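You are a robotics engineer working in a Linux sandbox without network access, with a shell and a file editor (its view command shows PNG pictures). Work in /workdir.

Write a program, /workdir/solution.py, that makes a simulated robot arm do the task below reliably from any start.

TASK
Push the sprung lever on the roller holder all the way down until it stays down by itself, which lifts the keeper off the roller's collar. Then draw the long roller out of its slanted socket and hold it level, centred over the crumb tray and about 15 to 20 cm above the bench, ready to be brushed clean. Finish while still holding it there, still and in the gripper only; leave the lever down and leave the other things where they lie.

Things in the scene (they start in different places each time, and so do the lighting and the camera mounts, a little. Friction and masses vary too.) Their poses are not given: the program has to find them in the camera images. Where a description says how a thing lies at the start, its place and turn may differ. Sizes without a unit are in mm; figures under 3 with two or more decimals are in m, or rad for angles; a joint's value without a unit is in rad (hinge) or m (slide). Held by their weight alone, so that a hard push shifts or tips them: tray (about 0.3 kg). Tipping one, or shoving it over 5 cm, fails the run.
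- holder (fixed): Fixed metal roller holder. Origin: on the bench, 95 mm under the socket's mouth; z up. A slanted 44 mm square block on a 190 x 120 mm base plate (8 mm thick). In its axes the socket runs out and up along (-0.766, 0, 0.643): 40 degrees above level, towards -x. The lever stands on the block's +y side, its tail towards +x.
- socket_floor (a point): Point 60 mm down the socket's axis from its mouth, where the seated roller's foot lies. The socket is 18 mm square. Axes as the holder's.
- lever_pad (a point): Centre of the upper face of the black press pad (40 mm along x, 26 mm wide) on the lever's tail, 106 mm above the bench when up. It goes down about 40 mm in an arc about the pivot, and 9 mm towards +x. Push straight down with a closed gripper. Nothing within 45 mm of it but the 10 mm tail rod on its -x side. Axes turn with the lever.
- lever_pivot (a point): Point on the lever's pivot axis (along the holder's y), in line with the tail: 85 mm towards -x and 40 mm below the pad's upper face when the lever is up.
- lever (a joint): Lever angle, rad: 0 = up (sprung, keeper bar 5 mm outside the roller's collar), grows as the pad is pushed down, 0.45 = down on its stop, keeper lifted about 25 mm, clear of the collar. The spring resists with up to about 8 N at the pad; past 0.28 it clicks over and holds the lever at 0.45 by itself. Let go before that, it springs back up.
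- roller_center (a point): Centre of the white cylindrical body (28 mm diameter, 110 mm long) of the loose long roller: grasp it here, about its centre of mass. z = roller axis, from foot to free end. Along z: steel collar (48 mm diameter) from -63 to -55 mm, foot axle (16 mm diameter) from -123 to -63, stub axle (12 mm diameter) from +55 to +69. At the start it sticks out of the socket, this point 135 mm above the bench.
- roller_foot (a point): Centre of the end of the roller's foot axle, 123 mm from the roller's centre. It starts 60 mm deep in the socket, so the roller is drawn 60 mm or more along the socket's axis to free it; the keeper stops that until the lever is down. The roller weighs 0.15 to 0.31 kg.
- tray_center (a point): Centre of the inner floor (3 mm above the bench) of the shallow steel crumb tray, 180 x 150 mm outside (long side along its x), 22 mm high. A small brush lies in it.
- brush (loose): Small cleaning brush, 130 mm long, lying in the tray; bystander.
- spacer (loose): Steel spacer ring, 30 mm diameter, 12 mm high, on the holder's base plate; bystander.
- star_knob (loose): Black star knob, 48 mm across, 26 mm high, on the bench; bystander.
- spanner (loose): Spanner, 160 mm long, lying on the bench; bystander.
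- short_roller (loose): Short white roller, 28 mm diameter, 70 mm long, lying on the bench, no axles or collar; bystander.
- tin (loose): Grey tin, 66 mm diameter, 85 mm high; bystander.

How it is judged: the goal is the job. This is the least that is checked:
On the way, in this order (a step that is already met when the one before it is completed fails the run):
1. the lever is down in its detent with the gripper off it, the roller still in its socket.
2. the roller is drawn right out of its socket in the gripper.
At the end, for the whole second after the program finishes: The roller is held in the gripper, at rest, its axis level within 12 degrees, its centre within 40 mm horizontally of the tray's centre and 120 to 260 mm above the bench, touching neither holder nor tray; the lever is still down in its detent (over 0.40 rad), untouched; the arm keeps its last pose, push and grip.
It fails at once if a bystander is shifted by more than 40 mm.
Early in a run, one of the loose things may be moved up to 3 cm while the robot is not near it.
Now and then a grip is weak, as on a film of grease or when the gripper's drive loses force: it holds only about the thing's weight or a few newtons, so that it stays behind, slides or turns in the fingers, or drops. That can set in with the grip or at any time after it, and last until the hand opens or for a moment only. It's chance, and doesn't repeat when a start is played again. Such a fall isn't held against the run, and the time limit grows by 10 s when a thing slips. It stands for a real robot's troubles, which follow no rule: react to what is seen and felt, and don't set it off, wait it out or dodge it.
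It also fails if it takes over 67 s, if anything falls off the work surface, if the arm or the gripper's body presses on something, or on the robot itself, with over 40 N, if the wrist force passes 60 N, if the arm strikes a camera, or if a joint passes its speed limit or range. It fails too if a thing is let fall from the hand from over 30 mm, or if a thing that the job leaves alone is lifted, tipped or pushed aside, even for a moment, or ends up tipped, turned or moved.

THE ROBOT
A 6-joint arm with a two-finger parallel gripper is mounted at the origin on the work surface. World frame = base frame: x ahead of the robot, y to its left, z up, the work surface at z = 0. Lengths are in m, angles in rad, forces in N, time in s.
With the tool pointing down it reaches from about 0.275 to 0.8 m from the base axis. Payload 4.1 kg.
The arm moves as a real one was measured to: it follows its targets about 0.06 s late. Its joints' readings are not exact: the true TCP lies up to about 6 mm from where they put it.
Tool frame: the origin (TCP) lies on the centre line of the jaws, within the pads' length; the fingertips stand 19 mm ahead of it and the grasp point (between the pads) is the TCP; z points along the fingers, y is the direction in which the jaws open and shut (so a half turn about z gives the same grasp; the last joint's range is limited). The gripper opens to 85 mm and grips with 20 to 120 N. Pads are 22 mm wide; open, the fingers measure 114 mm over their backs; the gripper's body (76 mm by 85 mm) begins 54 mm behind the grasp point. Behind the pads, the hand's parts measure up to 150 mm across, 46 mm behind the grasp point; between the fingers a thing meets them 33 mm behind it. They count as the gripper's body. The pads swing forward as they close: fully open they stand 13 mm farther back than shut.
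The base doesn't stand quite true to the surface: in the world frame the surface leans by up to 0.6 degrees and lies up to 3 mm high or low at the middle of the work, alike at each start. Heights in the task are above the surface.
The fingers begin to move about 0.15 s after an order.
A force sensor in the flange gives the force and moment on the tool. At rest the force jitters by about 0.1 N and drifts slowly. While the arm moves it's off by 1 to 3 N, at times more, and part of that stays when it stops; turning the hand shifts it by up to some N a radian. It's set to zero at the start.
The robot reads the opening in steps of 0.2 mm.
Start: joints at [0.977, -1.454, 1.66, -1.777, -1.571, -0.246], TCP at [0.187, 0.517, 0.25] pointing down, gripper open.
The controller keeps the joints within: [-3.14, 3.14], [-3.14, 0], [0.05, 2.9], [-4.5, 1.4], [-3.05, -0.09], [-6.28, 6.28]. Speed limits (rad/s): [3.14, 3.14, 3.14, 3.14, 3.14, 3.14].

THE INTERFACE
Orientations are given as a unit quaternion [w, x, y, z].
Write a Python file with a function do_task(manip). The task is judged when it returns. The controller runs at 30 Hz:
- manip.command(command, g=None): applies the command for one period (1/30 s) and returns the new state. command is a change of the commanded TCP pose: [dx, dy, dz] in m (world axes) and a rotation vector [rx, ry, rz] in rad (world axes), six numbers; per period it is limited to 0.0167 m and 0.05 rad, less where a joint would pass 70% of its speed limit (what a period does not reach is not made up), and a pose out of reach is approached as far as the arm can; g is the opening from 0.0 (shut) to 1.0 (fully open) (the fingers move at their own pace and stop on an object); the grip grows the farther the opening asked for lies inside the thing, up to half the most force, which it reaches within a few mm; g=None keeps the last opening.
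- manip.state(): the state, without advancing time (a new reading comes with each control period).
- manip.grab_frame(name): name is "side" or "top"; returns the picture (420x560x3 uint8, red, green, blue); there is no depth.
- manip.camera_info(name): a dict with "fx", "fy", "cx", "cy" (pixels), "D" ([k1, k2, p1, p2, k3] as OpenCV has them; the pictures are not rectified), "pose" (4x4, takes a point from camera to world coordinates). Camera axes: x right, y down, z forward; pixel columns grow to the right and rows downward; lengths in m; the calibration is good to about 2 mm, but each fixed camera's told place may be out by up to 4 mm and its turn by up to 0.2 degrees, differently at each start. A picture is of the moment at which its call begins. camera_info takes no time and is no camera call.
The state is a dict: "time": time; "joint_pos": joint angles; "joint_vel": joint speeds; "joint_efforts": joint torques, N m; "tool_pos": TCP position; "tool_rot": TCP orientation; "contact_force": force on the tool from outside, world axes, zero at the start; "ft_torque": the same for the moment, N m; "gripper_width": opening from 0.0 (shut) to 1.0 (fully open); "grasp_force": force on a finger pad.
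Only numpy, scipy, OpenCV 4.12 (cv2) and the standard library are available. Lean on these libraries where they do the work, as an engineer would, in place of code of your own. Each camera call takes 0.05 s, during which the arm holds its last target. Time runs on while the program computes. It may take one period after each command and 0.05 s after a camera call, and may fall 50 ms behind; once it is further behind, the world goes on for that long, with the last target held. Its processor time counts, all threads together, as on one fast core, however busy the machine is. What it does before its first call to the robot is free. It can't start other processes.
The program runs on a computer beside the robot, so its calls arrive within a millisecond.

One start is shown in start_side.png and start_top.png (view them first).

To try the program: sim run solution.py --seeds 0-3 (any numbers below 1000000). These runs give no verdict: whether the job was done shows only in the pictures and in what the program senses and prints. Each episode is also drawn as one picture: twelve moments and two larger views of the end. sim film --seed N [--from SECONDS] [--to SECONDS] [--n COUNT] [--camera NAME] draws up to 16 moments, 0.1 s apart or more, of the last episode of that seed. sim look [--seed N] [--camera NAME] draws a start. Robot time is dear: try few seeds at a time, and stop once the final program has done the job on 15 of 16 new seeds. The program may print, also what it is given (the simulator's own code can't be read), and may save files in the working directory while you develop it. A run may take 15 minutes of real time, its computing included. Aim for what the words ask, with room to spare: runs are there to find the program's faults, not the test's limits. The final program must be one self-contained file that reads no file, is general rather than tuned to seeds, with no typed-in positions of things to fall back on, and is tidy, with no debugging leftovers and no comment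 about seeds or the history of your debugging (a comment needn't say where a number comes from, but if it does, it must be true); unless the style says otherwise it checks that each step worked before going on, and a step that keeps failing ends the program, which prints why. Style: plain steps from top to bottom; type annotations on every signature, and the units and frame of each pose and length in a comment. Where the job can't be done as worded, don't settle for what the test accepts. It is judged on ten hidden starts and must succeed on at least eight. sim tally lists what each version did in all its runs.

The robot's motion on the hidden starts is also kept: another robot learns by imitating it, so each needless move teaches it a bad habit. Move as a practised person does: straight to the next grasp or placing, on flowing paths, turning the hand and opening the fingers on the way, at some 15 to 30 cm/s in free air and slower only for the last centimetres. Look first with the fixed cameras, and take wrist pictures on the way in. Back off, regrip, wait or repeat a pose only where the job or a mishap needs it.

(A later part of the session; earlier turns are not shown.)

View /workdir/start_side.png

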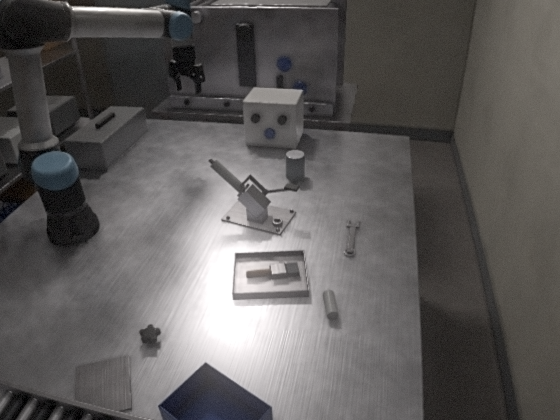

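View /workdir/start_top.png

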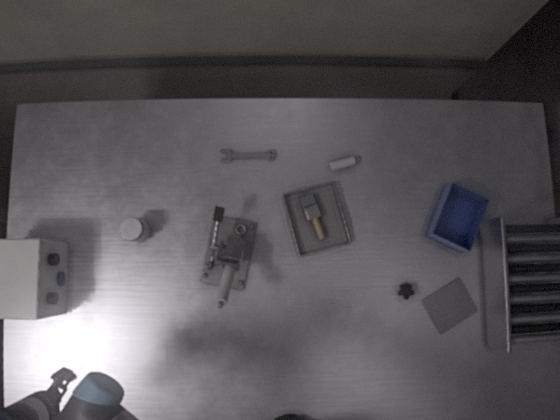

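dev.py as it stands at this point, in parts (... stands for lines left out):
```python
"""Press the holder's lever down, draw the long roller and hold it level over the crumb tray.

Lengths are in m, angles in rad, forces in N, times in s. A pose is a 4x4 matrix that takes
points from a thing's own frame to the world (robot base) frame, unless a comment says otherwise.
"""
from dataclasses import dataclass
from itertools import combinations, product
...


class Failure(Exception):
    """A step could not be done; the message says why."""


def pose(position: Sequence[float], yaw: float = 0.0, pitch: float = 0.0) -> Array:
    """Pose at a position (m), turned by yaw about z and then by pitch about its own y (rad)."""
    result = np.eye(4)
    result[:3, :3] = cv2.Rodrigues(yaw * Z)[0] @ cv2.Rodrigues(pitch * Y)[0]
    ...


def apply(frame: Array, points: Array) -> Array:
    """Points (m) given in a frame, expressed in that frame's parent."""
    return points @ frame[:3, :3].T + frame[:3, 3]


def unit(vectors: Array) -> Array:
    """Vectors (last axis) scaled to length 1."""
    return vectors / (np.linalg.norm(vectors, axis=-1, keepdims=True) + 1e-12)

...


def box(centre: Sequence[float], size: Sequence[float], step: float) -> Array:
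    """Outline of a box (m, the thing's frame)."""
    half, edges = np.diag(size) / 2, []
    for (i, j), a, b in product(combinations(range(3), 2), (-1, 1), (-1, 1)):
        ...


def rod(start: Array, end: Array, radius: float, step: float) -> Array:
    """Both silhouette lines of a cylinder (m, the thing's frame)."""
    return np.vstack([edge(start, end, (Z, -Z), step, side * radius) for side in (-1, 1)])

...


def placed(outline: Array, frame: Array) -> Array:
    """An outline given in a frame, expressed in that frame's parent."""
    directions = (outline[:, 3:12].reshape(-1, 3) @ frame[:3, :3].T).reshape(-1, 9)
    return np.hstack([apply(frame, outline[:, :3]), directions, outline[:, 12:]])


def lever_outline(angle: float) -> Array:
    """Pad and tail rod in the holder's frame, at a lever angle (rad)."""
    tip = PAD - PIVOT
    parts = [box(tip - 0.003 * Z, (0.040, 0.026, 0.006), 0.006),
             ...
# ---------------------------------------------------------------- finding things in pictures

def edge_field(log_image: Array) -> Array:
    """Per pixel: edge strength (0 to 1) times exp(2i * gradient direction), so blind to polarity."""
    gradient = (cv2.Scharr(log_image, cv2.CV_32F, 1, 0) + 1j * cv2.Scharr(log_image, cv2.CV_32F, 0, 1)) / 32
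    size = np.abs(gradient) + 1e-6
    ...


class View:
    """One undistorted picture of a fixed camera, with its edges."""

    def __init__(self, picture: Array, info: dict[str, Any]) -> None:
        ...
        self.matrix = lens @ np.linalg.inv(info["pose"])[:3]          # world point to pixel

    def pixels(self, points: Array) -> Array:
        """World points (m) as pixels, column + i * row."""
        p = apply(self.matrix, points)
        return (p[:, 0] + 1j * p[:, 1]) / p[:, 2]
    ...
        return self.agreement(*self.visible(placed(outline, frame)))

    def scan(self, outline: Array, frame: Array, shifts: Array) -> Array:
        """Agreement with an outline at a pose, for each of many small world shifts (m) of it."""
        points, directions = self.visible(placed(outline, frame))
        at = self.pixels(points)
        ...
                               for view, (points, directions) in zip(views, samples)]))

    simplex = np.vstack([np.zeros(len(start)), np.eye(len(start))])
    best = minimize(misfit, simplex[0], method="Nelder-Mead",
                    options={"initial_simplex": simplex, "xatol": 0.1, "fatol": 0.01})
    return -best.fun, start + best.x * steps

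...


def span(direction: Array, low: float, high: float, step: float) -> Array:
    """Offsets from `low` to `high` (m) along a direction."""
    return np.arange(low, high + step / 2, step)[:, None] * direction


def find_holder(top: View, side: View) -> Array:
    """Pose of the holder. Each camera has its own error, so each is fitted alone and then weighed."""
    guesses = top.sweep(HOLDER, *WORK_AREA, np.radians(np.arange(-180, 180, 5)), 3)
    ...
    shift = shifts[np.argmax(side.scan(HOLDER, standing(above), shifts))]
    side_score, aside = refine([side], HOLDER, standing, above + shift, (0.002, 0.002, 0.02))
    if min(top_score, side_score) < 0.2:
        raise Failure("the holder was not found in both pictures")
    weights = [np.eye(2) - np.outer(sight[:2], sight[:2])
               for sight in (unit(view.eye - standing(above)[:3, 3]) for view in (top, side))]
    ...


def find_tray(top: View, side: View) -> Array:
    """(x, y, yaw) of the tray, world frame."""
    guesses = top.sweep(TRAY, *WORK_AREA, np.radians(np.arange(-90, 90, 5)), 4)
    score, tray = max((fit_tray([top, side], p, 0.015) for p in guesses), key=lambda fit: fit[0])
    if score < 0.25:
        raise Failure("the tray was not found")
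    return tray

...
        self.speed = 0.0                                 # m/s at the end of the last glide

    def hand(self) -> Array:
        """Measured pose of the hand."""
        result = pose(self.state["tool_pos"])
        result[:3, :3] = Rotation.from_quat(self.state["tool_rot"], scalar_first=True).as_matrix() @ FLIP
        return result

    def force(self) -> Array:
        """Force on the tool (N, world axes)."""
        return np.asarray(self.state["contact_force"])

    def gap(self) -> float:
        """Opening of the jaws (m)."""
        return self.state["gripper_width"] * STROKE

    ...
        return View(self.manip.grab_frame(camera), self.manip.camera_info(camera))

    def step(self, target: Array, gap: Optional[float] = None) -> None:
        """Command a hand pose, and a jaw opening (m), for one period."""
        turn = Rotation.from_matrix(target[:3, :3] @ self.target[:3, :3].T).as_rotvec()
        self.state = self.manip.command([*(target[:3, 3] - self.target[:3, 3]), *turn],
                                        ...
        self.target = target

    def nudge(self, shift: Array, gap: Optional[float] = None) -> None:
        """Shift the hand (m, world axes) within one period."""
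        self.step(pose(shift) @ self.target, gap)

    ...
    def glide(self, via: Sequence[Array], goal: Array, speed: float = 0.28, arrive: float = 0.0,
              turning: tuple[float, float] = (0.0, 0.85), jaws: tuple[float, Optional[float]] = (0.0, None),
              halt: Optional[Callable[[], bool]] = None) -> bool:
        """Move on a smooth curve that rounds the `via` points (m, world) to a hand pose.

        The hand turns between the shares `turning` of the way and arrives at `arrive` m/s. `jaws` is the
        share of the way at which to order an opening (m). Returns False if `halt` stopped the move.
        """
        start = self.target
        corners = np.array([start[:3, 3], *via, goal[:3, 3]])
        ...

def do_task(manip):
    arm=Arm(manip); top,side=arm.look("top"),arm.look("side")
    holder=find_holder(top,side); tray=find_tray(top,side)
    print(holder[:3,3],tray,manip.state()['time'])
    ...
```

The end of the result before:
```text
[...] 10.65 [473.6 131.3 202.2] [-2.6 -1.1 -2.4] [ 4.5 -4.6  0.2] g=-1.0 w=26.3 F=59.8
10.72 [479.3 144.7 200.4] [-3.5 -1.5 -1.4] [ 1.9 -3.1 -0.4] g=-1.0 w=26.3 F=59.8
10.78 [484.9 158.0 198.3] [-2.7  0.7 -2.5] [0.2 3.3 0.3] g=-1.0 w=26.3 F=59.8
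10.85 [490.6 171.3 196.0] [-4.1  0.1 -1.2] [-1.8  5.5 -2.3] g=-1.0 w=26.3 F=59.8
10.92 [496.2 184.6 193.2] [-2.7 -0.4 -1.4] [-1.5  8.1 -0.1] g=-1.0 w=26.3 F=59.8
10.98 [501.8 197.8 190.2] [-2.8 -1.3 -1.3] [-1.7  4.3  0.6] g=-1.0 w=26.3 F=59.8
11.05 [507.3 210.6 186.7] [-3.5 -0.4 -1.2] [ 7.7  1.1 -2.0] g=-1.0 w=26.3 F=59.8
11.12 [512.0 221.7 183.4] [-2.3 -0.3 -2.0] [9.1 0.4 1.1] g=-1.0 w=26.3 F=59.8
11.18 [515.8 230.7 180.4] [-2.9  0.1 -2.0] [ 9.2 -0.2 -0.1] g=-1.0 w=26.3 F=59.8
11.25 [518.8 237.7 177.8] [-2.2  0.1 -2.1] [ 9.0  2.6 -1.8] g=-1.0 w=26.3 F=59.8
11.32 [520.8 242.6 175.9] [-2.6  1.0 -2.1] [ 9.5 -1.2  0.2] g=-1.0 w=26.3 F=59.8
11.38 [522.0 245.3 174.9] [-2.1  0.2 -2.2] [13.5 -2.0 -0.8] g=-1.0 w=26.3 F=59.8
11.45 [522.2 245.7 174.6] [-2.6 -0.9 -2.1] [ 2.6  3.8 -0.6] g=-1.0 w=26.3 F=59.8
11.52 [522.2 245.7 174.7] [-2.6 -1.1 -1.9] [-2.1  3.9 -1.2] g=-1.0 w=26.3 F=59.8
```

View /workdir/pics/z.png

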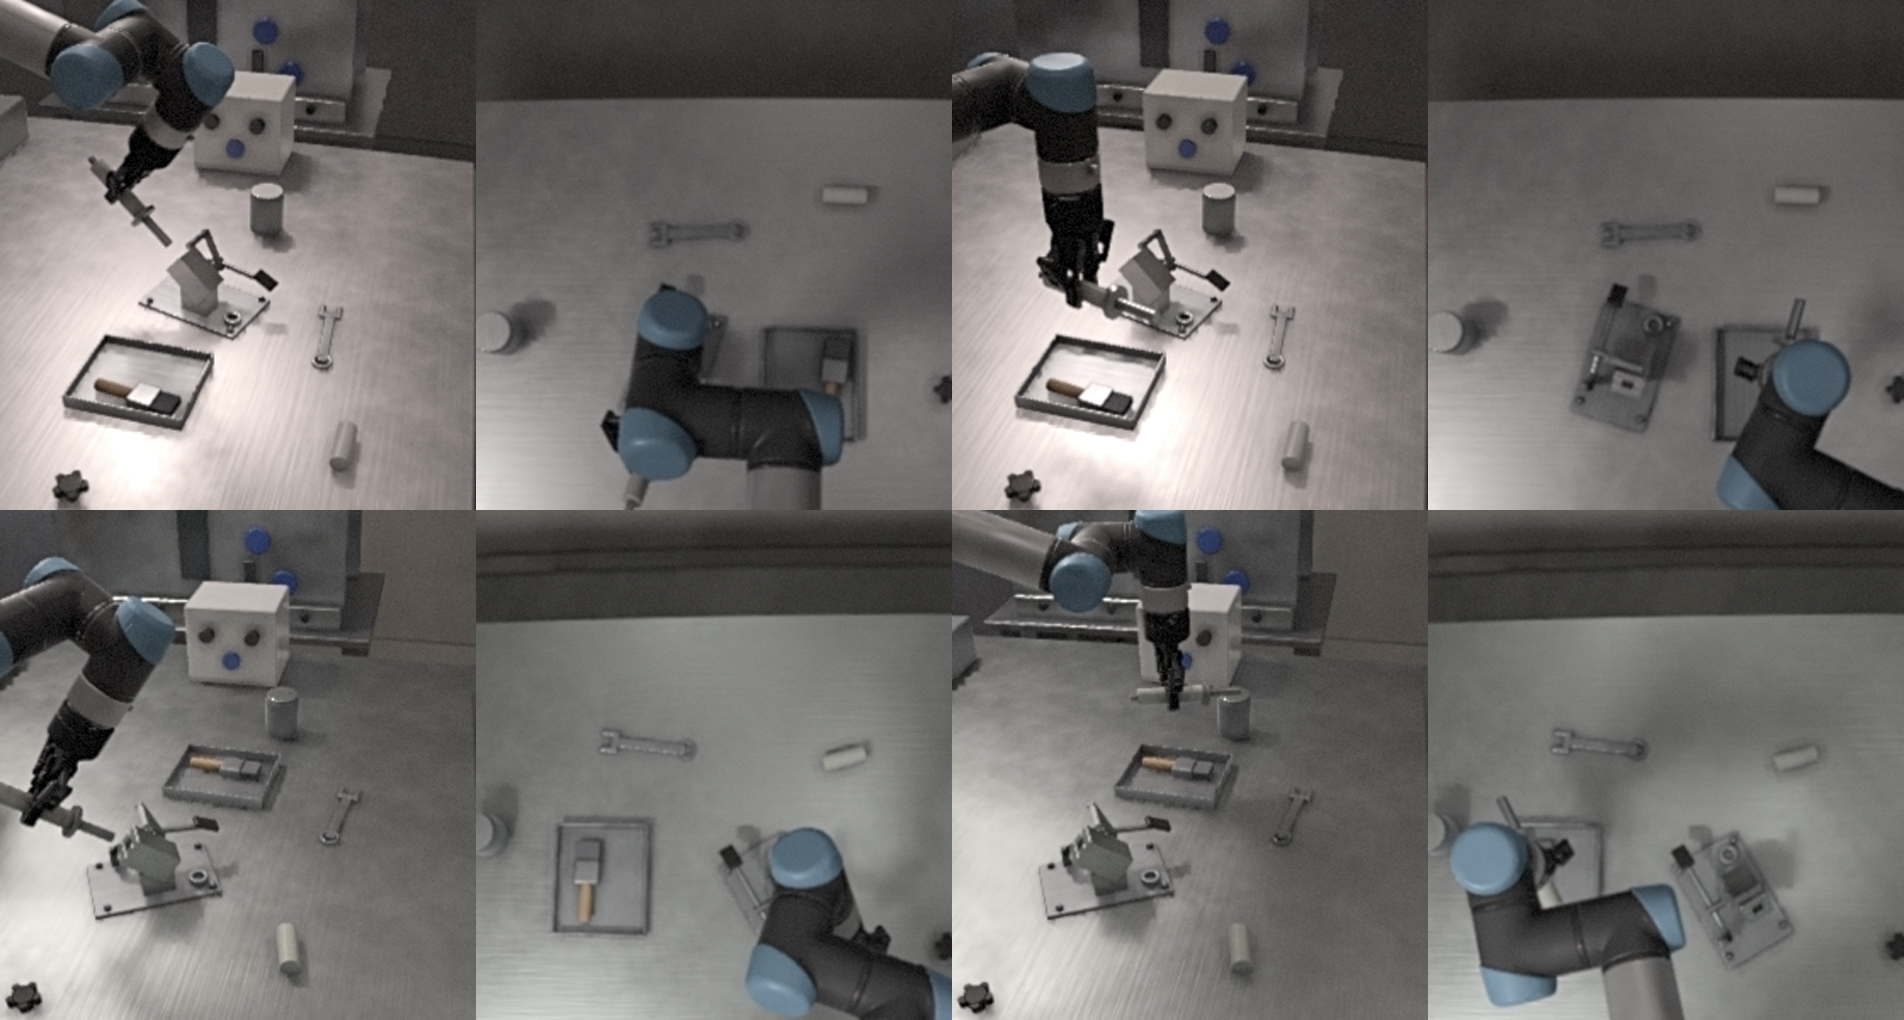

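```bash
cd /workdir; cat > solution.py <<'E'
"""Press the holder's lever down, draw the long roller and hold it level over the crumb tray.

Lengths are in m, angles in rad, forces in N, times in s. A pose is a 4x4 matrix that takes
points from a thing's own frame to the world (robot base) frame, unless a comment says otherwise.
"""
from itertools import combinations, product
from typing import Any, Callable, Optional, Sequence

import cv2
import numpy as np
from scipy.interpolate import BSpline
from scipy.ndimage import map_coordinates
from scipy.optimize import minimize
from scipy.spatial.transform import Rotation

cv2.setNumThreads(1)
Array = np.ndarray
X, Y, Z = np.eye(3)

# In the holder's frame, m. The plate's and the pad's x and y were measured in camera pictures.
SLANT = np.radians(40.0)                       # rad: socket's axis above level
MOUTH = np.array([0.0, 0.0, 0.095])            # mouth of the socket
SOCKET_AXIS = np.array([-np.cos(SLANT), 0.0, np.sin(SLANT)])
SOCKET_DEPTH = 0.060
SAG = 0.002 / SOCKET_DEPTH                     # rad: tilt that the axle's play allows
PLATE = np.array([0.035, 0.017, 0.004])        # centre of the base plate
PAD = np.array([0.122, 0.056, 0.106])          # centre of the pad's upper face, lever up
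PIVOT = PAD - [0.085, 0.0, 0.040]
LEVER_DOWN = 0.45                              # rad

WORK_AREA = ((0.52, 0.0), (0.30, 0.46))        # m, world x and y: centre and half size searched
HOLD_HEIGHT = 0.175                            # m: roller's centre above the bench at the end
DRAW = 0.095                                   # m: travel along the socket's axis
OPEN = 0.060                                   # m: jaw opening on the way to the roller
PERIOD = 1 / 30                                # s
STROKE = 0.085                                 # m: jaw opening at g = 1
FINGERTIP = 0.019                              # m: fingertips ahead of the TCP


class Failure(Exception):
    """A step could not be done; the message says why."""


class Slip(Exception):
    """The roller is not in the hand and has to be found and gripped again."""


# ---------------------------------------------------------------- geometry

def pose(position: Sequence[float], yaw: float = 0.0, pitch: float = 0.0) -> Array:
    """Pose at a position (m), turned by yaw about z and then by pitch about its own y (rad)."""
    result = np.eye(4)
    result[:3, :3] = cv2.Rodrigues(yaw * Z)[0] @ cv2.Rodrigues(pitch * Y)[0]
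    result[:3, 3] = position
    return result


def standing(place: Array) -> Array:
    """Pose of a thing that stands on the bench at (x, y, yaw), world frame."""
    return pose((place[0], place[1], 0.0), place[2])


def yaw_of(frame: Array) -> float:
    """Heading (rad) of a pose's x axis."""
    return float(np.arctan2(frame[1, 0], frame[0, 0]))


def apply(frame: Array, points: Array) -> Array:
    """Points (m) given in a frame, expressed in that frame's parent."""
    return points @ frame[:3, :3].T + frame[:3, 3]


def unit(vectors: Array) -> Array:
    """Vectors (last axis) scaled to length 1."""
    return vectors / (np.linalg.norm(vectors, axis=-1, keepdims=True) + 1e-12)


def span(direction: Array, low: float, high: float, step: float) -> Array:
    """Offsets from `low` to `high` (m) along a direction."""
    return np.arange(low, high + step / 2, step)[:, None] * direction


def grid(first: Array, second: Array) -> Array:
    """All sums of one offset (m) from each of two lists."""
    return (first[:, None] + second).reshape(-1, 3)


# ---------------------------------------------------------------- outlines of the things
# An outline has one row per sample: point (m), edge direction, the normals of the two faces
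# that meet there, and a sideways offset (m) that puts a point of a rod's axis on its silhouette.

def edge(start: Array, end: Array, normals: Sequence[Array], step: float, offset: float = 0.0) -> Array:
    """Samples about `step` apart on a straight edge (m, the thing's frame)."""
    count = max(1, round(float(np.linalg.norm(end - start)) / step))
    return np.array([[*(start + (end - start) * (i + 0.5) / count), *unit(end - start),
                      *normals[0], *normals[1], offset] for i in range(count)])


def box(centre: Sequence[float], size: Sequence[float], step: float) -> Array:
    """Outline of a box (m, the thing's frame)."""
    half, edges = np.diag(size) / 2, []
    for (i, j), a, b in product(combinations(range(3), 2), (-1, 1), (-1, 1)):
        faces, along = np.array([a * half[i], b * half[j]]), half[3 - i - j]
        middle = centre + faces.sum(0)
        edges.append(edge(middle - along, middle + along, unit(faces), step))
    return np.vstack(edges)


def rod(start: Array, end: Array, radius: float, step: float) -> Array:
    """Both silhouette lines of a cylinder (m, the thing's frame)."""
    return np.vstack([edge(start, end, (Z, -Z), step, side * radius) for side in (-1, 1)])


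def rim(x: float, radius: float, count: int, facing: float) -> Array:
    """Rim of a cylinder's end face that lies at x (m) on the x axis and looks along `facing` * x."""
    outward = [np.array([0.0, np.cos(a), np.sin(a)]) for a in np.arange(count) * 2 * np.pi / count]
    return np.array([[*(x * X + radius * n), *np.cross(X, n), *n, *(facing * X), 0.0] for n in outward])


def placed(outline: Array, frame: Array) -> Array:
    """An outline given in a frame, expressed in that frame's parent."""
    directions = (outline[:, 3:12].reshape(-1, 3) @ frame[:3, :3].T).reshape(-1, 9)
    return np.hstack([apply(frame, outline[:, :3]), directions, outline[:, 12:]])


def lever_outline(angle: float) -> Array:
    """Pad and tail rod in the holder's frame, at a lever angle (rad)."""
    tip = PAD - PIVOT
    parts = [box(tip - 0.003 * Z, (0.040, 0.026, 0.006), 0.006),
             rod(0.2 * tip, 0.75 * (tip - 0.008 * Z), 0.005, 0.015)]
    return placed(np.vstack(parts), pose(PIVOT, pitch=angle))


# The roller's frame here has its origin at the roller's centre and x towards the foot.
ROLLER_BODY = np.vstack([rod(-0.055 * X, 0.050 * X, 0.014, 0.006), rim(-0.055, 0.014, 12, -1),
                         rod(-0.069 * X, -0.057 * X, 0.006, 0.006)])
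ROLLER = np.vstack([ROLLER_BODY, rim(0.055, 0.024, 16, -1), rim(0.063, 0.024, 16, 1),
                    rod(0.066 * X, 0.123 * X, 0.008, 0.006), rim(0.123, 0.008, 8, 1)])
# Pose of the seated roller in the holder's frame: it sags about the middle of the socket.
SEATED = pose(MOUTH - SOCKET_DEPTH / 2 * SOCKET_AXIS, pitch=SLANT - SAG) @ pose(-0.093 * X)
BLOCK = placed(box((0.038, 0.0, 0.0), (0.076, 0.044, 0.044), 0.015), pose(MOUTH, pitch=SLANT))
HOLDER = np.vstack([box(PLATE, (0.190, 0.120, 0.008), 0.015), BLOCK, lever_outline(0.0),
                    placed(ROLLER_BODY, SEATED)])
TRAY = box((0.0, 0.0, 0.011), (0.180, 0.150, 0.022), 0.012)
# Boxes round the fingers and round the rest of the gripper, in the hand's frame (see Arm).
GRIPPER = [box((0.0, 0.0, 0.005), (0.030, 0.050, 0.054), 0.01),
           box((0.0, 0.0, 0.085), (0.050, 0.120, 0.110), 0.01)]


# ---------------------------------------------------------------- pictures

def gradient(image: Array) -> Array:
    """Change per pixel, along the row + i * down the column."""
    return (cv2.Scharr(image, cv2.CV_32F, 1, 0) + 1j * cv2.Scharr(image, cv2.CV_32F, 0, 1)) / 32


def edge_field(log_image: Array) -> Array:
    """Per pixel: edge strength (0 to 1) times exp(2i * gradient direction), so blind to polarity."""
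    change = gradient(log_image)
    size = np.abs(change) + 1e-6
    return change * change / (size * (size + 0.04))


class View:
    """One undistorted picture of a fixed camera, with its edges."""

    def __init__(self, picture: Array, info: dict[str, Any], correction: Array) -> None:
        """`correction` (m, world) is added to the camera's told place."""
        lens = np.array([[info["fx"], 0, info["cx"]], [0, info["fy"], info["cy"]], [0, 0, 1]])
        grey = cv2.cvtColor(picture, cv2.COLOR_RGB2GRAY).astype(np.float32)
        camera = pose(correction) @ info["pose"]
        self.image = np.log(cv2.undistort(grey, lens, np.asarray(info["D"])) + 10)
        self.weight = np.ones_like(self.image)                    # how much each pixel's edge counts
        self.field = edge_field(self.image)
        self.eye = camera[:3, 3]                                  # m, world
        self.matrix = lens @ np.linalg.inv(camera)[:3]            # world point to pixel

    def keep_new_edges(self, earlier: "View", hand: Array) -> None:
        """Ignore the edges that an earlier picture shows too, and those of the gripper at a hand pose."""
        new = np.abs(gradient(self.image - earlier.image)) / (np.abs(gradient(self.image)) + 1e-6)
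        self.weight = np.minimum(new, 1)
        for part in GRIPPER:
            at = self.pixels(apply(hand, part[:, :3]))
            cv2.fillConvexPoly(self.weight, cv2.convexHull(np.c_[at.real, at.imag].round().astype(np.int32)), 0)
        self.field = self.field * self.weight

    def pixels(self, points: Array) -> Array:
        """World points (m) as pixels, column + i * row."""
        p = apply(self.matrix, points)
        return (p[:, 0] + 1j * p[:, 1]) / p[:, 2]

    def visible(self, outline: Array, frame: Array) -> tuple[Array, Array]:
        """World points (m) and directions of the samples that face the camera, for an outline at a pose."""
        outline = placed(outline, frame)
        sight = self.eye - outline[:, :3]
        facing = np.maximum((outline[:, 6:9] * sight).sum(1), (outline[:, 9:12] * sight).sum(1)) > 0
        outline, sight = outline[facing], sight[facing]
        return outline[:, :3] + outline[:, 12:] * unit(np.cross(outline[:, 3:6], sight)), outline[:, 3:6]

    def expected(self, points: Array, directions: Array) -> tuple[Array, Array]:
        """Pixels of world samples (m), and the factor that turns a matching edge there into +1."""
        at = self.pixels(points)
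        along = self.pixels(points + 0.001 * directions) - at
        return at, -np.conj(along / np.abs(along)) ** 2

    def agreement(self, points: Array, directions: Array) -> float:
        """How well the picture shows edges along world samples (m): 0 by chance, at most 1."""
        at, factor = self.expected(points, directions)
        return float(np.mean((map_coordinates(self.field, [at.imag, at.real], order=1) * factor).real))

    def scan(self, outline: Array, frame: Array, shifts: Array) -> Array:
        """Agreement with an outline at a pose, for each of many small world shifts (m) of it."""
        at, factor = self.expected(*self.visible(outline, frame))
        at = at + (self.pixels(frame[:3, 3] + shifts) - self.pixels(frame[None, :3, 3]))[:, None]
        seen = cv2.remap(self.field.view(np.float32).reshape(*self.field.shape, 2),
                         at.real.astype(np.float32), at.imag.astype(np.float32), cv2.INTER_LINEAR)
        return (seen.view(np.complex64)[..., 0] * factor).real.mean(1)

    def layer(self, corner: Array, height: float, cell: float, size: tuple[int, int]) -> list[Array]:
        """Edges in 12 directions on a level grid: `size` cells of `cell` m from a corner (m, world x, y)."""
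        to_pixel = self.matrix @ np.array([[cell, 0, corner[0]], [0, cell, corner[1]], [0, 0, height], [0, 0, 1]])
        image, weight = (cv2.warpPerspective(source, to_pixel, size, flags=cv2.INTER_LINEAR | cv2.WARP_INVERSE_MAP)
                         for source in (self.image, self.weight))
        field = edge_field(image) * weight
        return [cv2.blur(-(field * np.complex64(np.exp(-2j * np.pi * k / 12))).real, (3, 3)) for k in range(12)]

    def sweep(self, outline: Array, turn: int, count: int) -> list[Array]:
        """The best few (x, y, yaw) of an outline in the work area, trying yaws over `turn` degrees."""
        centre, reach = np.array(WORK_AREA)
        cell, margin = 0.004, 45                                  # m; cells round the area
        nx, ny = (2 * reach / cell).astype(int) + 1
        yaws = np.radians(np.arange(-turn / 2, turn / 2, 5))
        layers: dict[int, list[Array]] = {}                       # by height in steps of 0.02 m
        scores = np.zeros((len(yaws), ny, nx), np.float32)
        for total, yaw in zip(scores, yaws):
            points, directions = self.visible(outline, pose((*centre, 0.0), yaw))
            lying = np.flatnonzero(np.abs(directions[:, 2]) < 0.8)[::2]
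            for point, direction in zip(points[lying], directions[lying]):
                level = round(point[2] / 0.02)
                if level not in layers:
                    layers[level] = self.layer(centre - reach - margin * cell, level * 0.02, cell,
                                               (nx + 2 * margin, ny + 2 * margin))
                i, j = np.rint((point[:2] - centre) / cell).astype(int) + margin
                k = round(np.arctan2(direction[1], direction[0]) * 12 / np.pi) % 12
                total += layers[level][k][j:j + ny, i:i + nx]
            total /= len(lying)
        found = []
        for _ in range(count):
            k, j, i = np.unravel_index(np.argmax(scores), scores.shape)
            found.append(np.array([*(centre - reach + cell * np.array([i, j])), yaws[k]]))
            scores[np.cos(yaws - yaws[k]) > 0.95, max(j - 3, 0):j + 4, max(i - 3, 0):i + 4] = -1
        return found


Fit = tuple[float, Array]                                         # agreement, and what was fitted


def best(fits: Sequence[Fit]) -> Fit:
    """The fit with the highest agreement."""
    return max(fits, key=lambda fit: fit[0])


def refine(views: Sequence[View], outline: Array, place: Callable[[Array], Array],
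           start: Array, steps: Sequence[float]) -> Fit:
    """Best parameters near `start`; `place` turns parameters into the outline's pose."""
    samples = [view.visible(outline, place(start)) for view in views]
    back = np.linalg.inv(place(start))

    def misfit(change: Array) -> float:
        shift = place(start + change * steps) @ back
        return -float(np.mean([view.agreement(apply(shift, points), directions @ shift[:3, :3].T)
                               for view, (points, directions) in zip(views, samples)]))

    simplex = np.vstack([np.zeros(len(start)), np.eye(len(start))])
    result = minimize(misfit, simplex[0], method="Nelder-Mead",
                      options={"initial_simplex": simplex, "xatol": 0.1, "fatol": 0.01})
    return -result.fun, start + result.x * steps


def fit_standing(views: Sequence[View], outline: Array, near: Array, reach: float) -> Fit:
    """(x, y, yaw) of a thing that stands within `reach` (m) of a guess, world frame."""
    shifts = grid(span(X, -reach, reach, 0.002), span(Y, -reach, reach, 0.002))
    scores = sum(view.scan(outline, standing(near), shifts) for view in views)
    return refine(views, outline, standing, near + shifts[np.argmax(scores)], (0.002, 0.002, 0.03))


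# ---------------------------------------------------------------- finding the things

class Scene:
    """What the two fixed cameras tell about the holder, the tray and the roller."""

    def __init__(self, manip: Any) -> None:
        self.manip = manip
        self.correction = {"top": np.zeros(3), "side": np.zeros(3)}      # m, world
        self.first = {name: self.look(name) for name in self.correction}
        self.holder = self.find_holder()                                 # pose
        self.tray = self.find_tray()                                     # x, y, yaw, world

    def look(self, camera: str) -> View:
        """A new picture."""
        return View(self.manip.grab_frame(camera), self.manip.camera_info(camera), self.correction[camera])

    def find_holder(self) -> Array:
        """Pose of the holder. Each camera is fitted alone; later pictures are corrected to their mean."""
        top, side = self.first.values()
        top_score, above = best([fit_standing([top], HOLDER, p, 0.004) for p in top.sweep(HOLDER, 360, 3)])
        side_score, aside = fit_standing([side], HOLDER, above, 0.020)
        if min(top_score, side_score) < 0.2:
            raise Failure("the holder was not found in both pictures")
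        # A camera tells a place best across its line of sight.
        sights = [unit(view.eye - standing(above)[:3, 3])[:2] for view in (top, side)]
        weights = [np.eye(2) - np.outer(sight, sight) for sight in sights]
        place = np.linalg.solve(sum(weights), weights[0] @ above[:2] + weights[1] @ aside[:2])
        self.correction = {"top": np.r_[place - above[:2], 0.0], "side": np.r_[place - aside[:2], 0.0]}
        return pose((*place, 0.0), (above[2] + aside[2]) / 2)

    def find_tray(self) -> Array:
        """(x, y, yaw) of the tray, world frame."""
        top, side = self.first.values()
        score, tray = best([fit_standing([top, side], TRAY, p, 0.014) for p in top.sweep(TRAY, 180, 4)])
        if score < 0.25:
            raise Failure("the tray was not found")
        return tray

    def follow_tray(self) -> None:
        """Update the tray's place, in case it has been moved."""
        score, tray = fit_standing([self.look("top"), self.look("side")], TRAY, self.tray, 0.040)
        if score > 0.2:
            self.tray = tray

    def lever_is_down(self) -> bool:
        """Whether the lever looks more down than up."""
        views = [self.look("top"), self.look("side")]
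        up, down = (sum(view.agreement(*view.visible(lever_outline(angle), self.holder)) for view in views)
                    for angle in (0.0, LEVER_DOWN))
        return down > up

    def roller_in_hand(self, hand: Array, expected: Array) -> Array:
        """Pose of the roller in the hand's frame: `expected`, unless it is seen to have slid or turned."""
        side = self.look("side")
        side.keep_new_edges(self.first["side"], hand)

        def place(p: Array) -> Array:                                    # x, z, pitch in the hand
            return hand @ pose((p[0], 0.0, p[1]), pitch=p[2])

        fits = []
        for pitch in np.radians(np.arange(-60, 61, 3)):
            turned = pose(np.zeros(3), pitch=pitch)
            shifts = grid(span(turned[:3, 0], -0.050, 0.064, 0.002), span(turned[:3, 2], -0.024, 0.020, 0.002))
            scores = side.scan(ROLLER, hand @ turned, shifts @ hand[:3, :3].T)
            fits.append((scores.max(), np.array([*shifts[np.argmax(scores)][::2], pitch])))
        score, p = refine([side], ROLLER, place, best(fits)[1], (0.002, 0.002, 0.02))
        unmoved = side.agreement(*side.visible(ROLLER, hand @ expected))
        return np.linalg.inv(hand) @ place(p) if score > max(0.15, 1.15 * unmoved) else expected

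    def roller_in_socket(self) -> Optional[Array]:
        """Pose of the roller if it is seen sticking out of the socket."""
        side, seated = self.look("side"), self.holder @ SEATED
        shifts = grid(span(self.holder[:3, :3] @ SOCKET_AXIS, 0.0, 0.050, 0.002), span(seated[:3, 2], -0.004, 0.002, 0.001))
        scores = side.scan(ROLLER_BODY, seated, shifts)
        return pose(shifts[np.argmax(scores)]) @ seated if scores.max() > 0.25 else None

    def fallen_roller(self, hand: Array) -> Optional[Array]:
        """Pose of the roller wherever it has fallen, if it is seen."""
        views = top, side = self.look("top"), self.look("side")
        for view, earlier in zip(views, self.first.values()):
            view.keep_new_edges(earlier, hand)

        def place(p: Array) -> Array:                                    # x, y, z, yaw, pitch, world
            return pose(p[:3], p[3], p[4])

        fits, height = [], 0.02                                          # m: centre of a lying roller
        for x, y, yaw in top.sweep(placed(ROLLER, pose(height * Z)), 360, 5):
            centre = np.array([x, y, height])
            shifts = grid(span(unit(top.eye - centre), -0.008, 0.110, 0.003),
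                          grid(span(X, -0.006, 0.006, 0.003), span(Y, -0.006, 0.006, 0.003)))
            starts = []
            for pitch in np.radians(np.arange(-45, 46, 5)):
                scores = sum(view.scan(ROLLER, pose(centre, yaw, pitch), shifts) for view in views)
                starts.append((scores.max(), np.array([*(centre + shifts[np.argmax(scores)]), yaw, pitch])))
            fits.append(refine(views, ROLLER, place, best(starts)[1], (0.002, 0.002, 0.002, 0.04, 0.04)))
        score, p = best(fits)
        return place(p) if score > 0.2 else None


# ---------------------------------------------------------------- moving the arm

class Arm:
    """The robot. Its hand frame lies at the TCP, with y across the jaws and z back along the fingers."""

    def __init__(self, manip: Any) -> None:
        self.manip = manip
        self.state = manip.state()
        self.mount = np.diag([1.0, -1.0, -1.0])        # hand's axes in the tool frame
        self.target = self.hand()                      # commanded pose of the hand
        self.speed = 0.0                               # m/s at the end of the last glide

    def hand(self) -> Array:
        """Measured pose of the hand."""
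        result = pose(self.state["tool_pos"])
        result[:3, :3] = Rotation.from_quat(self.state["tool_rot"], scalar_first=True).as_matrix() @ self.mount
        return result

    def force(self) -> Array:
        """Force on the tool (N, world axes)."""
        return np.asarray(self.state["contact_force"])

    def gap(self) -> float:
        """Opening of the jaws (m)."""
        return self.state["gripper_width"] * STROKE

    def holding(self) -> bool:
        """Whether the jaws stand as far apart as the roller's body is thick."""
        return 0.022 < self.gap() < 0.033

    def face(self, direction: Array) -> None:
        """Of the two like hand frames half a turn apart, use the one with x nearer to a world direction."""
        if self.target[:3, 0] @ direction < 0:
            half_turn = pose(np.zeros(3), np.pi)
            self.mount, self.target = self.mount @ half_turn[:3, :3], self.target @ half_turn

    def step(self, target: Array, gap: Optional[float] = None) -> None:
        """Command a hand pose, and a jaw opening (m), for one period."""
        turn = Rotation.from_matrix(target[:3, :3] @ self.target[:3, :3].T).as_rotvec()
        self.state = self.manip.command([*(target[:3, 3] - self.target[:3, 3]), *turn],
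                                        None if gap is None else gap / STROKE)
        self.target = target

    def nudge(self, shift: Array, gap: Optional[float] = None) -> None:
        """Shift the hand (m, world axes) within one period."""
        self.step(pose(shift) @ self.target, gap)
        self.speed = 0.0

    def rest(self, seconds: float, gap: Optional[float] = None) -> None:
        """Keep still, ordering a jaw opening (m) if one is given."""
        for _ in range(round(seconds / PERIOD)):
            self.nudge(np.zeros(3), gap)

    def glide(self, via: Sequence[Array], goal: Array, speed: float = 0.28, arrive: float = 0.0,
              turning: tuple[float, float] = (0.0, 0.85), jaws: tuple[float, Optional[float]] = (0.0, None),
              halt: Callable[[], bool] = lambda: False) -> bool:
        """Move on a smooth curve that rounds the `via` points (m, world) to a hand pose.

        The hand turns between the shares `turning` of the way and arrives at `arrive` m/s. `jaws` is a
        share of the way and the opening (m) to order there. Returns False if `halt` stopped the move.
        """
        start = self.target
        corners = np.array([start[:3, 3], *via, goal[:3, 3]])
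        degree = min(3, len(corners) - 1)
        knots = np.r_[np.zeros(degree), np.linspace(0, 1, len(corners) - degree + 1), np.ones(degree)]
        path = BSpline(knots, corners, degree)(np.linspace(0, 1, 200))
        way = np.r_[0, np.cumsum(np.linalg.norm(np.diff(path, axis=0), axis=1) + 1e-6)]
        turn = Rotation.from_matrix(goal[:3, :3] @ start[:3, :3].T).as_rotvec()
        turn_time = 1.5 * np.linalg.norm(turn) / 1.2 / (turning[1] - turning[0])    # at most 1.2 rad/s
        speed = min(speed, way[-1] / max(turn_time, PERIOD))
        done, now, self.speed = 0.0, self.speed, 0.0                                # m, m/s
        speed_up, slow_down = 0.6, 0.5                                              # m/s^2
        while done < way[-1]:
            now = min(speed, now + speed_up * PERIOD, np.sqrt(arrive ** 2 + 2 * slow_down * (way[-1] - done)))
            done = min(way[-1], done + now * PERIOD)
            share = np.clip((done / way[-1] - turning[0]) / (turning[1] - turning[0]), 0, 1)
            target = pose([np.interp(done, way, axis) for axis in path.T])
            target[:3, :3] = cv2.Rodrigues(turn * share ** 2 * (3 - 2 * share))[0] @ start[:3, :3]
            self.step(target, jaws[1] if done >= jaws[0] * way[-1] else None)
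            if halt():
                return False
        self.speed = arrive
        return True

    def slide(self, travel: Array, unloaded: Array) -> bool:
        """Move the gripped roller straight by `travel` (m, world), giving way to sideways forces.

        `unloaded` is the force reading (N) without contact. Returns False if the way is blocked.
        """
        axis, count = unit(travel), max(12, round(float(np.linalg.norm(travel)) / 0.075 / PERIOD))
        for i in range(count):
            force = self.force() - unloaded
            if force @ axis < -25:
                return False
            if not self.holding():
                raise Slip("the roller slid out of the fingers at the socket")
            self.nudge(travel * (1 - np.cos(2 * np.pi * (i + 0.5) / count)) / count
                       + give(force - axis * (force @ axis), 3.0))
        return True


def give(force: Array, tolerated: float) -> Array:
    """Shift (m) for one period that yields to the part of a force above `tolerated` (N)."""
    return unit(force) * np.clip((np.linalg.norm(force) - tolerated) * 0.00004, 0.0, 0.001)


# ---------------------------------------------------------------- the steps

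def push_pad(arm: Arm, holder: Array) -> bool:
    """Push the pad down to its stop with shut fingers; True if the lever was felt to click over."""
    above = holder @ pose(PAD + [0.003, 0.0, FINGERTIP + 0.012])
    start, end = arm.target[:3, 3], above[:3, 3]
    over = np.r_[(start[:2] + 2 * end[:2]) / 3, 0.26]                # m, world: clear of the roller's tip
    arm.face(holder[:3, 0])
    arm.glide([over, end + 0.10 * Z], above, arrive=0.05, jaws=(0.2, 0.0))
    unloaded, touched, clicked = arm.force(), None, False            # touched: hand's height (m) at contact
    down = holder[:3, :3] @ [0.17, 0.0, -1.0]                        # follows the pad's arc
    while arm.target[2, 3] > end[2] - 0.065:
        push, height = (arm.force() - unloaded)[2], arm.hand()[2, 3]
        if touched is None and push > 3:
            touched = height
        travel = 0.0 if touched is None else touched - height
        clicked = clicked or (travel > 0.012 and push < 2)
        if push > (5 if clicked else 25):
            break
        arm.nudge(down * PERIOD * (0.05 if travel < 0.025 else 0.02))
    return clicked


def press_lever(arm: Arm, scene: Scene) -> None:
    """Put the lever into its detent. If no click was felt, lift off, look, and push once more."""
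    for _ in range(2):
        if push_pad(arm, scene.holder):
            return
        arm.glide([], scene.holder @ pose(PAD + 0.11 * Z))
        arm.rest(0.1)
        if scene.lever_is_down():
            return
    raise Failure("the lever does not stay down")


def grip(arm: Arm) -> Array:
    """Close on the roller, letting the hand centre itself. Returns the force reading (N) before contact."""
    arm.rest(0.13, 0.046)
    unloaded, across, order = arm.force(), arm.target[:3, 1], 0.046  # order: jaw opening, m
    for _ in range(90):
        sideways = across * ((arm.force() - unloaded) @ across)
        if np.linalg.norm(sideways) < 4 or arm.holding():
            order = max(0.015, order - 0.0015)
        arm.nudge(give(sideways, 1.5), order)
        if arm.state["grasp_force"] > 45 or arm.gap() < 0.020:
            break
    arm.rest(PERIOD, 0.015)
    if not arm.holding():
        raise Slip("the jaws did not close on the roller's body")
    return unloaded


def reach_seated_roller(arm: Arm, holder: Array, roller: Array) -> None:
    """Bring the open jaws round the roller in its socket, square to its axis."""
    arm.face(roller[:3, 0])
    here = apply(np.linalg.inv(roller), arm.target[:3, 3])           # m, roller's frame
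    if np.linalg.norm(here[1:]) < 0.015:                             # the jaws still straddle its axis
        arm.glide([], roller, speed=0.15, jaws=(0.0, OPEN))
        return
    start = arm.target[:3, 3]
    via = [np.r_[start[:2], max(start[2], 0.19)], apply(holder, np.array([0.09, 0.02, 0.24]))]
    via = (via if start[2] < 0.22 else []) + [apply(roller, 0.11 * Z), apply(roller, 0.05 * Z)]
    unloaded = arm.force()
    if not arm.glide(via, roller, turning=(0.15, 0.8), jaws=(0.25, OPEN),
                     halt=lambda: np.linalg.norm(arm.force() - unloaded) > 30):
        raise Slip("the hand met something on its way to the roller")


def draw_roller(arm: Arm, scene: Scene, roller: Array) -> Array:
    """Grip the roller in its socket and draw it right out. Returns its pose in the hand's frame."""
    reach_seated_roller(arm, scene.holder, roller)
    unloaded = grip(arm)
    axis, seat = scene.holder[:3, :3] @ SOCKET_AXIS, (scene.holder @ SEATED)[:3, 3]
    held, drawn = np.eye(4), (roller[:3, 3] - seat) @ axis           # drawn: m out of its seat
    for _ in range(3):
        if not arm.slide((DRAW - drawn) * axis, unloaded):
            break
        arm.rest(PERIOD)
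        held = scene.roller_in_hand(arm.hand(), held)
        drawn = ((arm.hand() @ held)[:3, 3] - seat) @ axis
        if drawn > DRAW - 0.015:
            return held
        if drawn < SOCKET_DEPTH - 0.010:
            break
    # It has stuck or stayed behind: seat it again, so that it cannot fall when the jaws open.
    if not arm.slide(((seat - (arm.target @ held)[:3, 3]) @ axis + 0.004) * axis, unloaded):
        if ((arm.hand() @ held)[:3, 3] - seat) @ axis > SOCKET_DEPTH / 2:
            raise Failure("the roller will go neither out of its socket nor back in")
    raise Slip("the roller did not come out with the hand")


def pick_up_roller(arm: Arm, roller: Array, offset: float) -> Array:
    """Pick up the fallen roller, `offset` (m) from its centre. Returns its pose in the hand's frame."""
    grasp = roller @ pose(offset * X)
    grasp[2, 3] = max(grasp[2, 3], FINGERTIP + 0.006)
    arm.face(grasp[:3, 0])
    near = grasp @ pose(0.045 * Z)
    arm.glide([np.r_[apply(grasp, 0.1 * Z)[:2], 0.26], apply(grasp, 0.12 * Z)], near, arrive=0.04,
              turning=(0.0, 0.75), jaws=(0.0, 0.050))
    unloaded = arm.force()
    if not arm.glide([], grasp, speed=0.04, halt=lambda: np.linalg.norm(arm.force() - unloaded) > 7):
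        arm.glide([], arm.hand() @ pose(0.004 * Z))
        if np.linalg.norm(arm.target[:3, 3] - roller[:3, 3] - offset * roller[:3, 0]) > FINGERTIP + 0.002:
            raise Slip("something is in the fingers' way")
    grip(arm)
    return np.linalg.inv(arm.target) @ roller


def hold_over_tray(arm: Arm, scene: Scene, held: Array) -> None:
    """Carry the roller (`held`: its pose in the hand's frame) over the tray and check it there."""
    scene.follow_tray()
    # The roller keeps the holder's heading, in which the side camera sees its whole length.
    yaw = yaw_of(scene.holder) + (np.pi if arm.target[:3, 0] @ scene.holder[:3, 0] < 0 else 0.0)
    goal = pose((*scene.tray[:2], HOLD_HEIGHT), yaw)
    start, end = arm.target[:3, 3], (goal @ np.linalg.inv(held))[:3, 3]
    clear = 0.235                                                    # m, world z: passes over the holder
    via = [np.r_[start[:2], clear], np.r_[0.7 * start[:2] + 0.3 * end[:2], clear],
           np.r_[0.2 * start[:2] + 0.8 * end[:2], clear - 0.03]]
    turning = (0.0, 0.55) if start[2] > 0.15 else (0.25, 0.9)
    arm.glide(via, goal @ np.linalg.inv(held), speed=0.22, turning=turning, halt=lambda: not arm.holding())
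    for _ in range(8):
        arm.rest(0.2)
        if not arm.holding():
            raise Slip("the roller fell out of the fingers")
        before, held = held, scene.roller_in_hand(arm.hand(), held)
        roller = arm.hand() @ held
        if np.linalg.norm(roller[:3, 3] - goal[:3, 3]) > 0.015 or abs(roller[2, 0]) > np.sin(np.radians(5)):
            arm.glide([], goal @ np.linalg.inv(held), speed=0.10, turning=(0.0, 1.0), halt=lambda: not arm.holding())
        elif np.allclose(held[:3, 3], before[:3, 3], atol=0.008) and np.allclose(held, before, atol=0.06):
            arm.rest(PERIOD)
            if arm.holding():
                return
    raise Failure("the roller does not stay still in the fingers")


def find_roller_again(arm: Arm, scene: Scene) -> tuple[Array, bool]:
    """Open the jaws and find the roller. Returns its pose, and whether it is in its socket."""
    arm.rest(0.4, OPEN if arm.target[2, 3] > 0.10 else 0.046)
    roller = scene.roller_in_socket()
    if roller is not None:
        return roller, True
    # Take the arm out of the top camera's way, and wait until the roller has stopped rolling.
    start = arm.target[:3, 3]
    lookout = pose((0.26, np.copysign(0.26, start[1]), 0.26), yaw_of(arm.target))      # m, world
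    arm.glide([np.r_[start[:2], 0.26]], lookout)
    before = None
    for _ in range(12):
        roller = scene.fallen_roller(arm.hand())
        if roller is not None and before is not None and np.allclose(roller[:3, 3], before[:3, 3], atol=0.004):
            return roller, False
        before = roller
        arm.rest(0.1)
    raise Failure("the roller was not found lying still")


def do_task(manip: Any) -> None:
    """Do the job; if the roller slips, find it and take it again."""
    try:
        scene, arm = Scene(manip), Arm(manip)
        press_lever(arm, scene)
        roller, in_socket = scene.holder @ SEATED, True
        for offset in (0.0, 0.0, -0.025, 0.025, 0.0):                # m along a fallen roller, by attempt
            try:
                held = draw_roller(arm, scene, roller) if in_socket else pick_up_roller(arm, roller, offset)
                hold_over_tray(arm, scene, held)
                break
            except Slip as slip:
                print(f"Trying again: {slip}.")
                roller, in_socket = find_roller_again(arm, scene)
                if not scene.lever_is_down():
                    press_lever(arm, scene)
        else:
            raise Failure("the roller keeps slipping")
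        if not scene.lever_is_down():
            raise Failure("the lever has come up again")
        print("Done: the roller is held level over the tray and the lever is down.")
    except Failure as failure:
        print(f"Stopped: {failure}.")
E
cat > trace_part.py <<'E'


np.set_printoptions(precision=3,suppress=True)
def _wrap(name):
    f=getattr(Scene,name)
    def g(s,*a):
        r=f(s,*a); o=r
        if name=='follow_tray': o=s.tray
        if isinstance(r,np.ndarray) and r.shape==(4,4): o=f"{(r[:3,3]*1000).round()} yaw {np.degrees(yaw_of(r)):.0f} pitch {np.degrees(-np.arcsin(r[2,0])):.1f}"
        print(f"{s.manip.state()['time']:.1f}",name,o); return r
    setattr(Scene,name,g)
for _n in ('find_holder','find_tray','follow_tray','roller_in_hand','roller_in_socket','fallen_roller'): _wrap(_n)
E
cat solution.py trace_part.py log_part.py > dev.py; sim run dev.py --seeds 1-8 | grep -v drawn
```

```text
seed 1: ran (12.22 s, 0.26 s of it while the program computed)
  peaks (forces smoothed over 0.04 s; joint_speed as a share of its limit): {'wrist_N': 14.84, 'joint_speed': 0.48}
  printed:
    0.3 find_holder [464. -71.   0.] yaw 29 pitch -0.0
    0.4 find_tray [ 0.522  0.251 -0.031]
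    8.1 roller_in_hand [2. 0. 2.] yaw 0 pitch 1.1
    8.2 follow_tray [ 0.523  0.243 -0.044]
    10.8 roller_in_hand [ 5. -0. -1.] yaw -0 pitch 0.5
    Done: the roller is held level over the tray and the lever is down.
    log 455216
seed 2: ran (13.26 s, 0.33 s of it while the program computed)
  peaks (forces smoothed over 0.04 s; joint_speed as a share of its limit): {'wrist_N': 13.04, 'joint_speed': 0.55}
  printed:
    0.3 find_holder [554. 106.   0.] yaw -22 pitch -0.0
    0.4 find_tray [ 0.482 -0.238 -0.462]
    8.5 roller_in_hand [0. 0. 0.] yaw 0 pitch -0.0
    8.6 follow_tray [ 0.483 -0.239 -0.468]
    11.1 roller_in_hand [-7.  0. -0.] yaw 0 pitch 6.1
    11.6 roller_in_hand [-6.  0. -6.] yaw 0 pitch 1.2
    11.8 roller_in_hand [-6.  0. -6.] yaw 0 pitch 1.2
    Done: the roller is held level over the tray and the lever is down.
    log 464882
seed 3: ran (12.32 s, 0.22 s of it while the program computed)
  peaks (forces smoothed over 0.04 s; joint_speed as a share of its limit): {'wrist_N': 14.5, 'joint_speed': 0.57}
  printed:
    0.3 find_holder [ 585. -174.    0.] yaw 9 pitch -0.0
    0.3 find_tray [ 0.586  0.036 -0.178]
    8.8 roller_in_hand [ 2.  0. -5.] yaw 0 pitch -1.3
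    8.9 follow_tray [ 0.581  0.024 -0.172]
    10.9 roller_in_hand [ 1.  0. -4.] yaw -0 pitch -0.4
    Done: the roller is held level over the tray and the lever is down.
    log 478140
seed 4: ran (12.61 s, 0.24 s of it while the program computed)
  peaks (forces smoothed over 0.04 s; joint_speed as a share of its limit): {'wrist_N': 14.34, 'joint_speed': 0.53}
  printed:
    0.3 find_holder [508.  83.   0.] yaw -31 pitch -0.0
    0.3 find_tray [ 0.601 -0.266 -0.108]
    8.3 roller_in_hand [0. 0. 0.] yaw 0 pitch -0.0
    8.4 follow_tray [ 0.6   -0.268 -0.123]
    11.2 roller_in_hand [-6.  0. -4.] yaw 0 pitch -0.3
    Done: the roller is held level over the tray and the lever is down.
    log 455848
seed 5: ran (12.39 s, 0.26 s of it while the program computed)
  peaks (forces smoothed over 0.04 s; joint_speed as a share of its limit): {'wrist_N': 16.17, 'joint_speed': 0.55}
  printed:
    0.3 find_holder [458. -80.   0.] yaw -4 pitch -0.0
    0.4 find_tray [0.506 0.285 0.035]
    8.3 roller_in_hand [-0.  0.  3.] yaw 0 pitch 0.5
    8.4 follow_tray [0.507 0.284 0.041]
    11.0 roller_in_hand [2. 0. 6.] yaw 0 pitch -0.1
    Done: the roller is held level over the tray and the lever is down.
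    log 464159
seed 6: ran (11.38 s, 0.18 s of it while the program computed)
  peaks (forces smoothed over 0.04 s; joint_speed as a share of its limit): {'wrist_N': 14.08, 'joint_speed': 0.56}
  printed:
    0.2 find_holder [460. 207.   0.] yaw 2 pitch -0.0
    0.2 find_tray [ 0.455 -0.097  0.074]
    7.7 roller_in_hand [0. 0. 0.] yaw 0 pitch -0.0
    7.8 follow_tray [ 0.454 -0.097  0.074]
    9.9 roller_in_hand [-4. -0. -4.] yaw 0 pitch -1.6
    Done: the roller is held level over the tray and the lever is down.
    log 492206
seed 7: ran (12.09 s, 0.23 s of it while the program computed)
  peaks (forces smoothed over 0.04 s; joint_speed as a share of its limit): {'wrist_N': 14.48, 'joint_speed': 0.58}
  printed:
    0.3 find_holder [551. -69.   0.] yaw -13 pitch -0.0
    0.3 find_tray [0.535 0.18  0.204]
    8.6 roller_in_hand [-0.  0. -4.] yaw -0 pitch -1.2
    8.7 follow_tray [0.535 0.181 0.203]
    10.7 roller_in_hand [-0.  0. -4.] yaw -0 pitch -1.2
    Done: the roller is held level over the tray and the lever is down.
    log 452568
seed 8: ran (11.75 s, 0.25 s of it while the program computed)
  peaks (forces smoothed over 0.04 s; joint_speed as a share of its limit): {'wrist_N': 13.62, 'joint_speed': 0.6}
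  printed:
    0.2 find_holder [565. 143.   0.] yaw 7 pitch -0.0
    0.2 find_tray [ 0.511 -0.171 -0.088]
    8.1 roller_in_hand [-1.  0. -4.] yaw -0 pitch -2.2
    8.2 follow_tray [ 0.511 -0.168 -0.075]
    10.3 roller_in_hand [-5. -0. -6.] yaw 0 pitch -2.3
    Done: the roller is held level over the tray and the lever is down.
    log 486193
8 run
```

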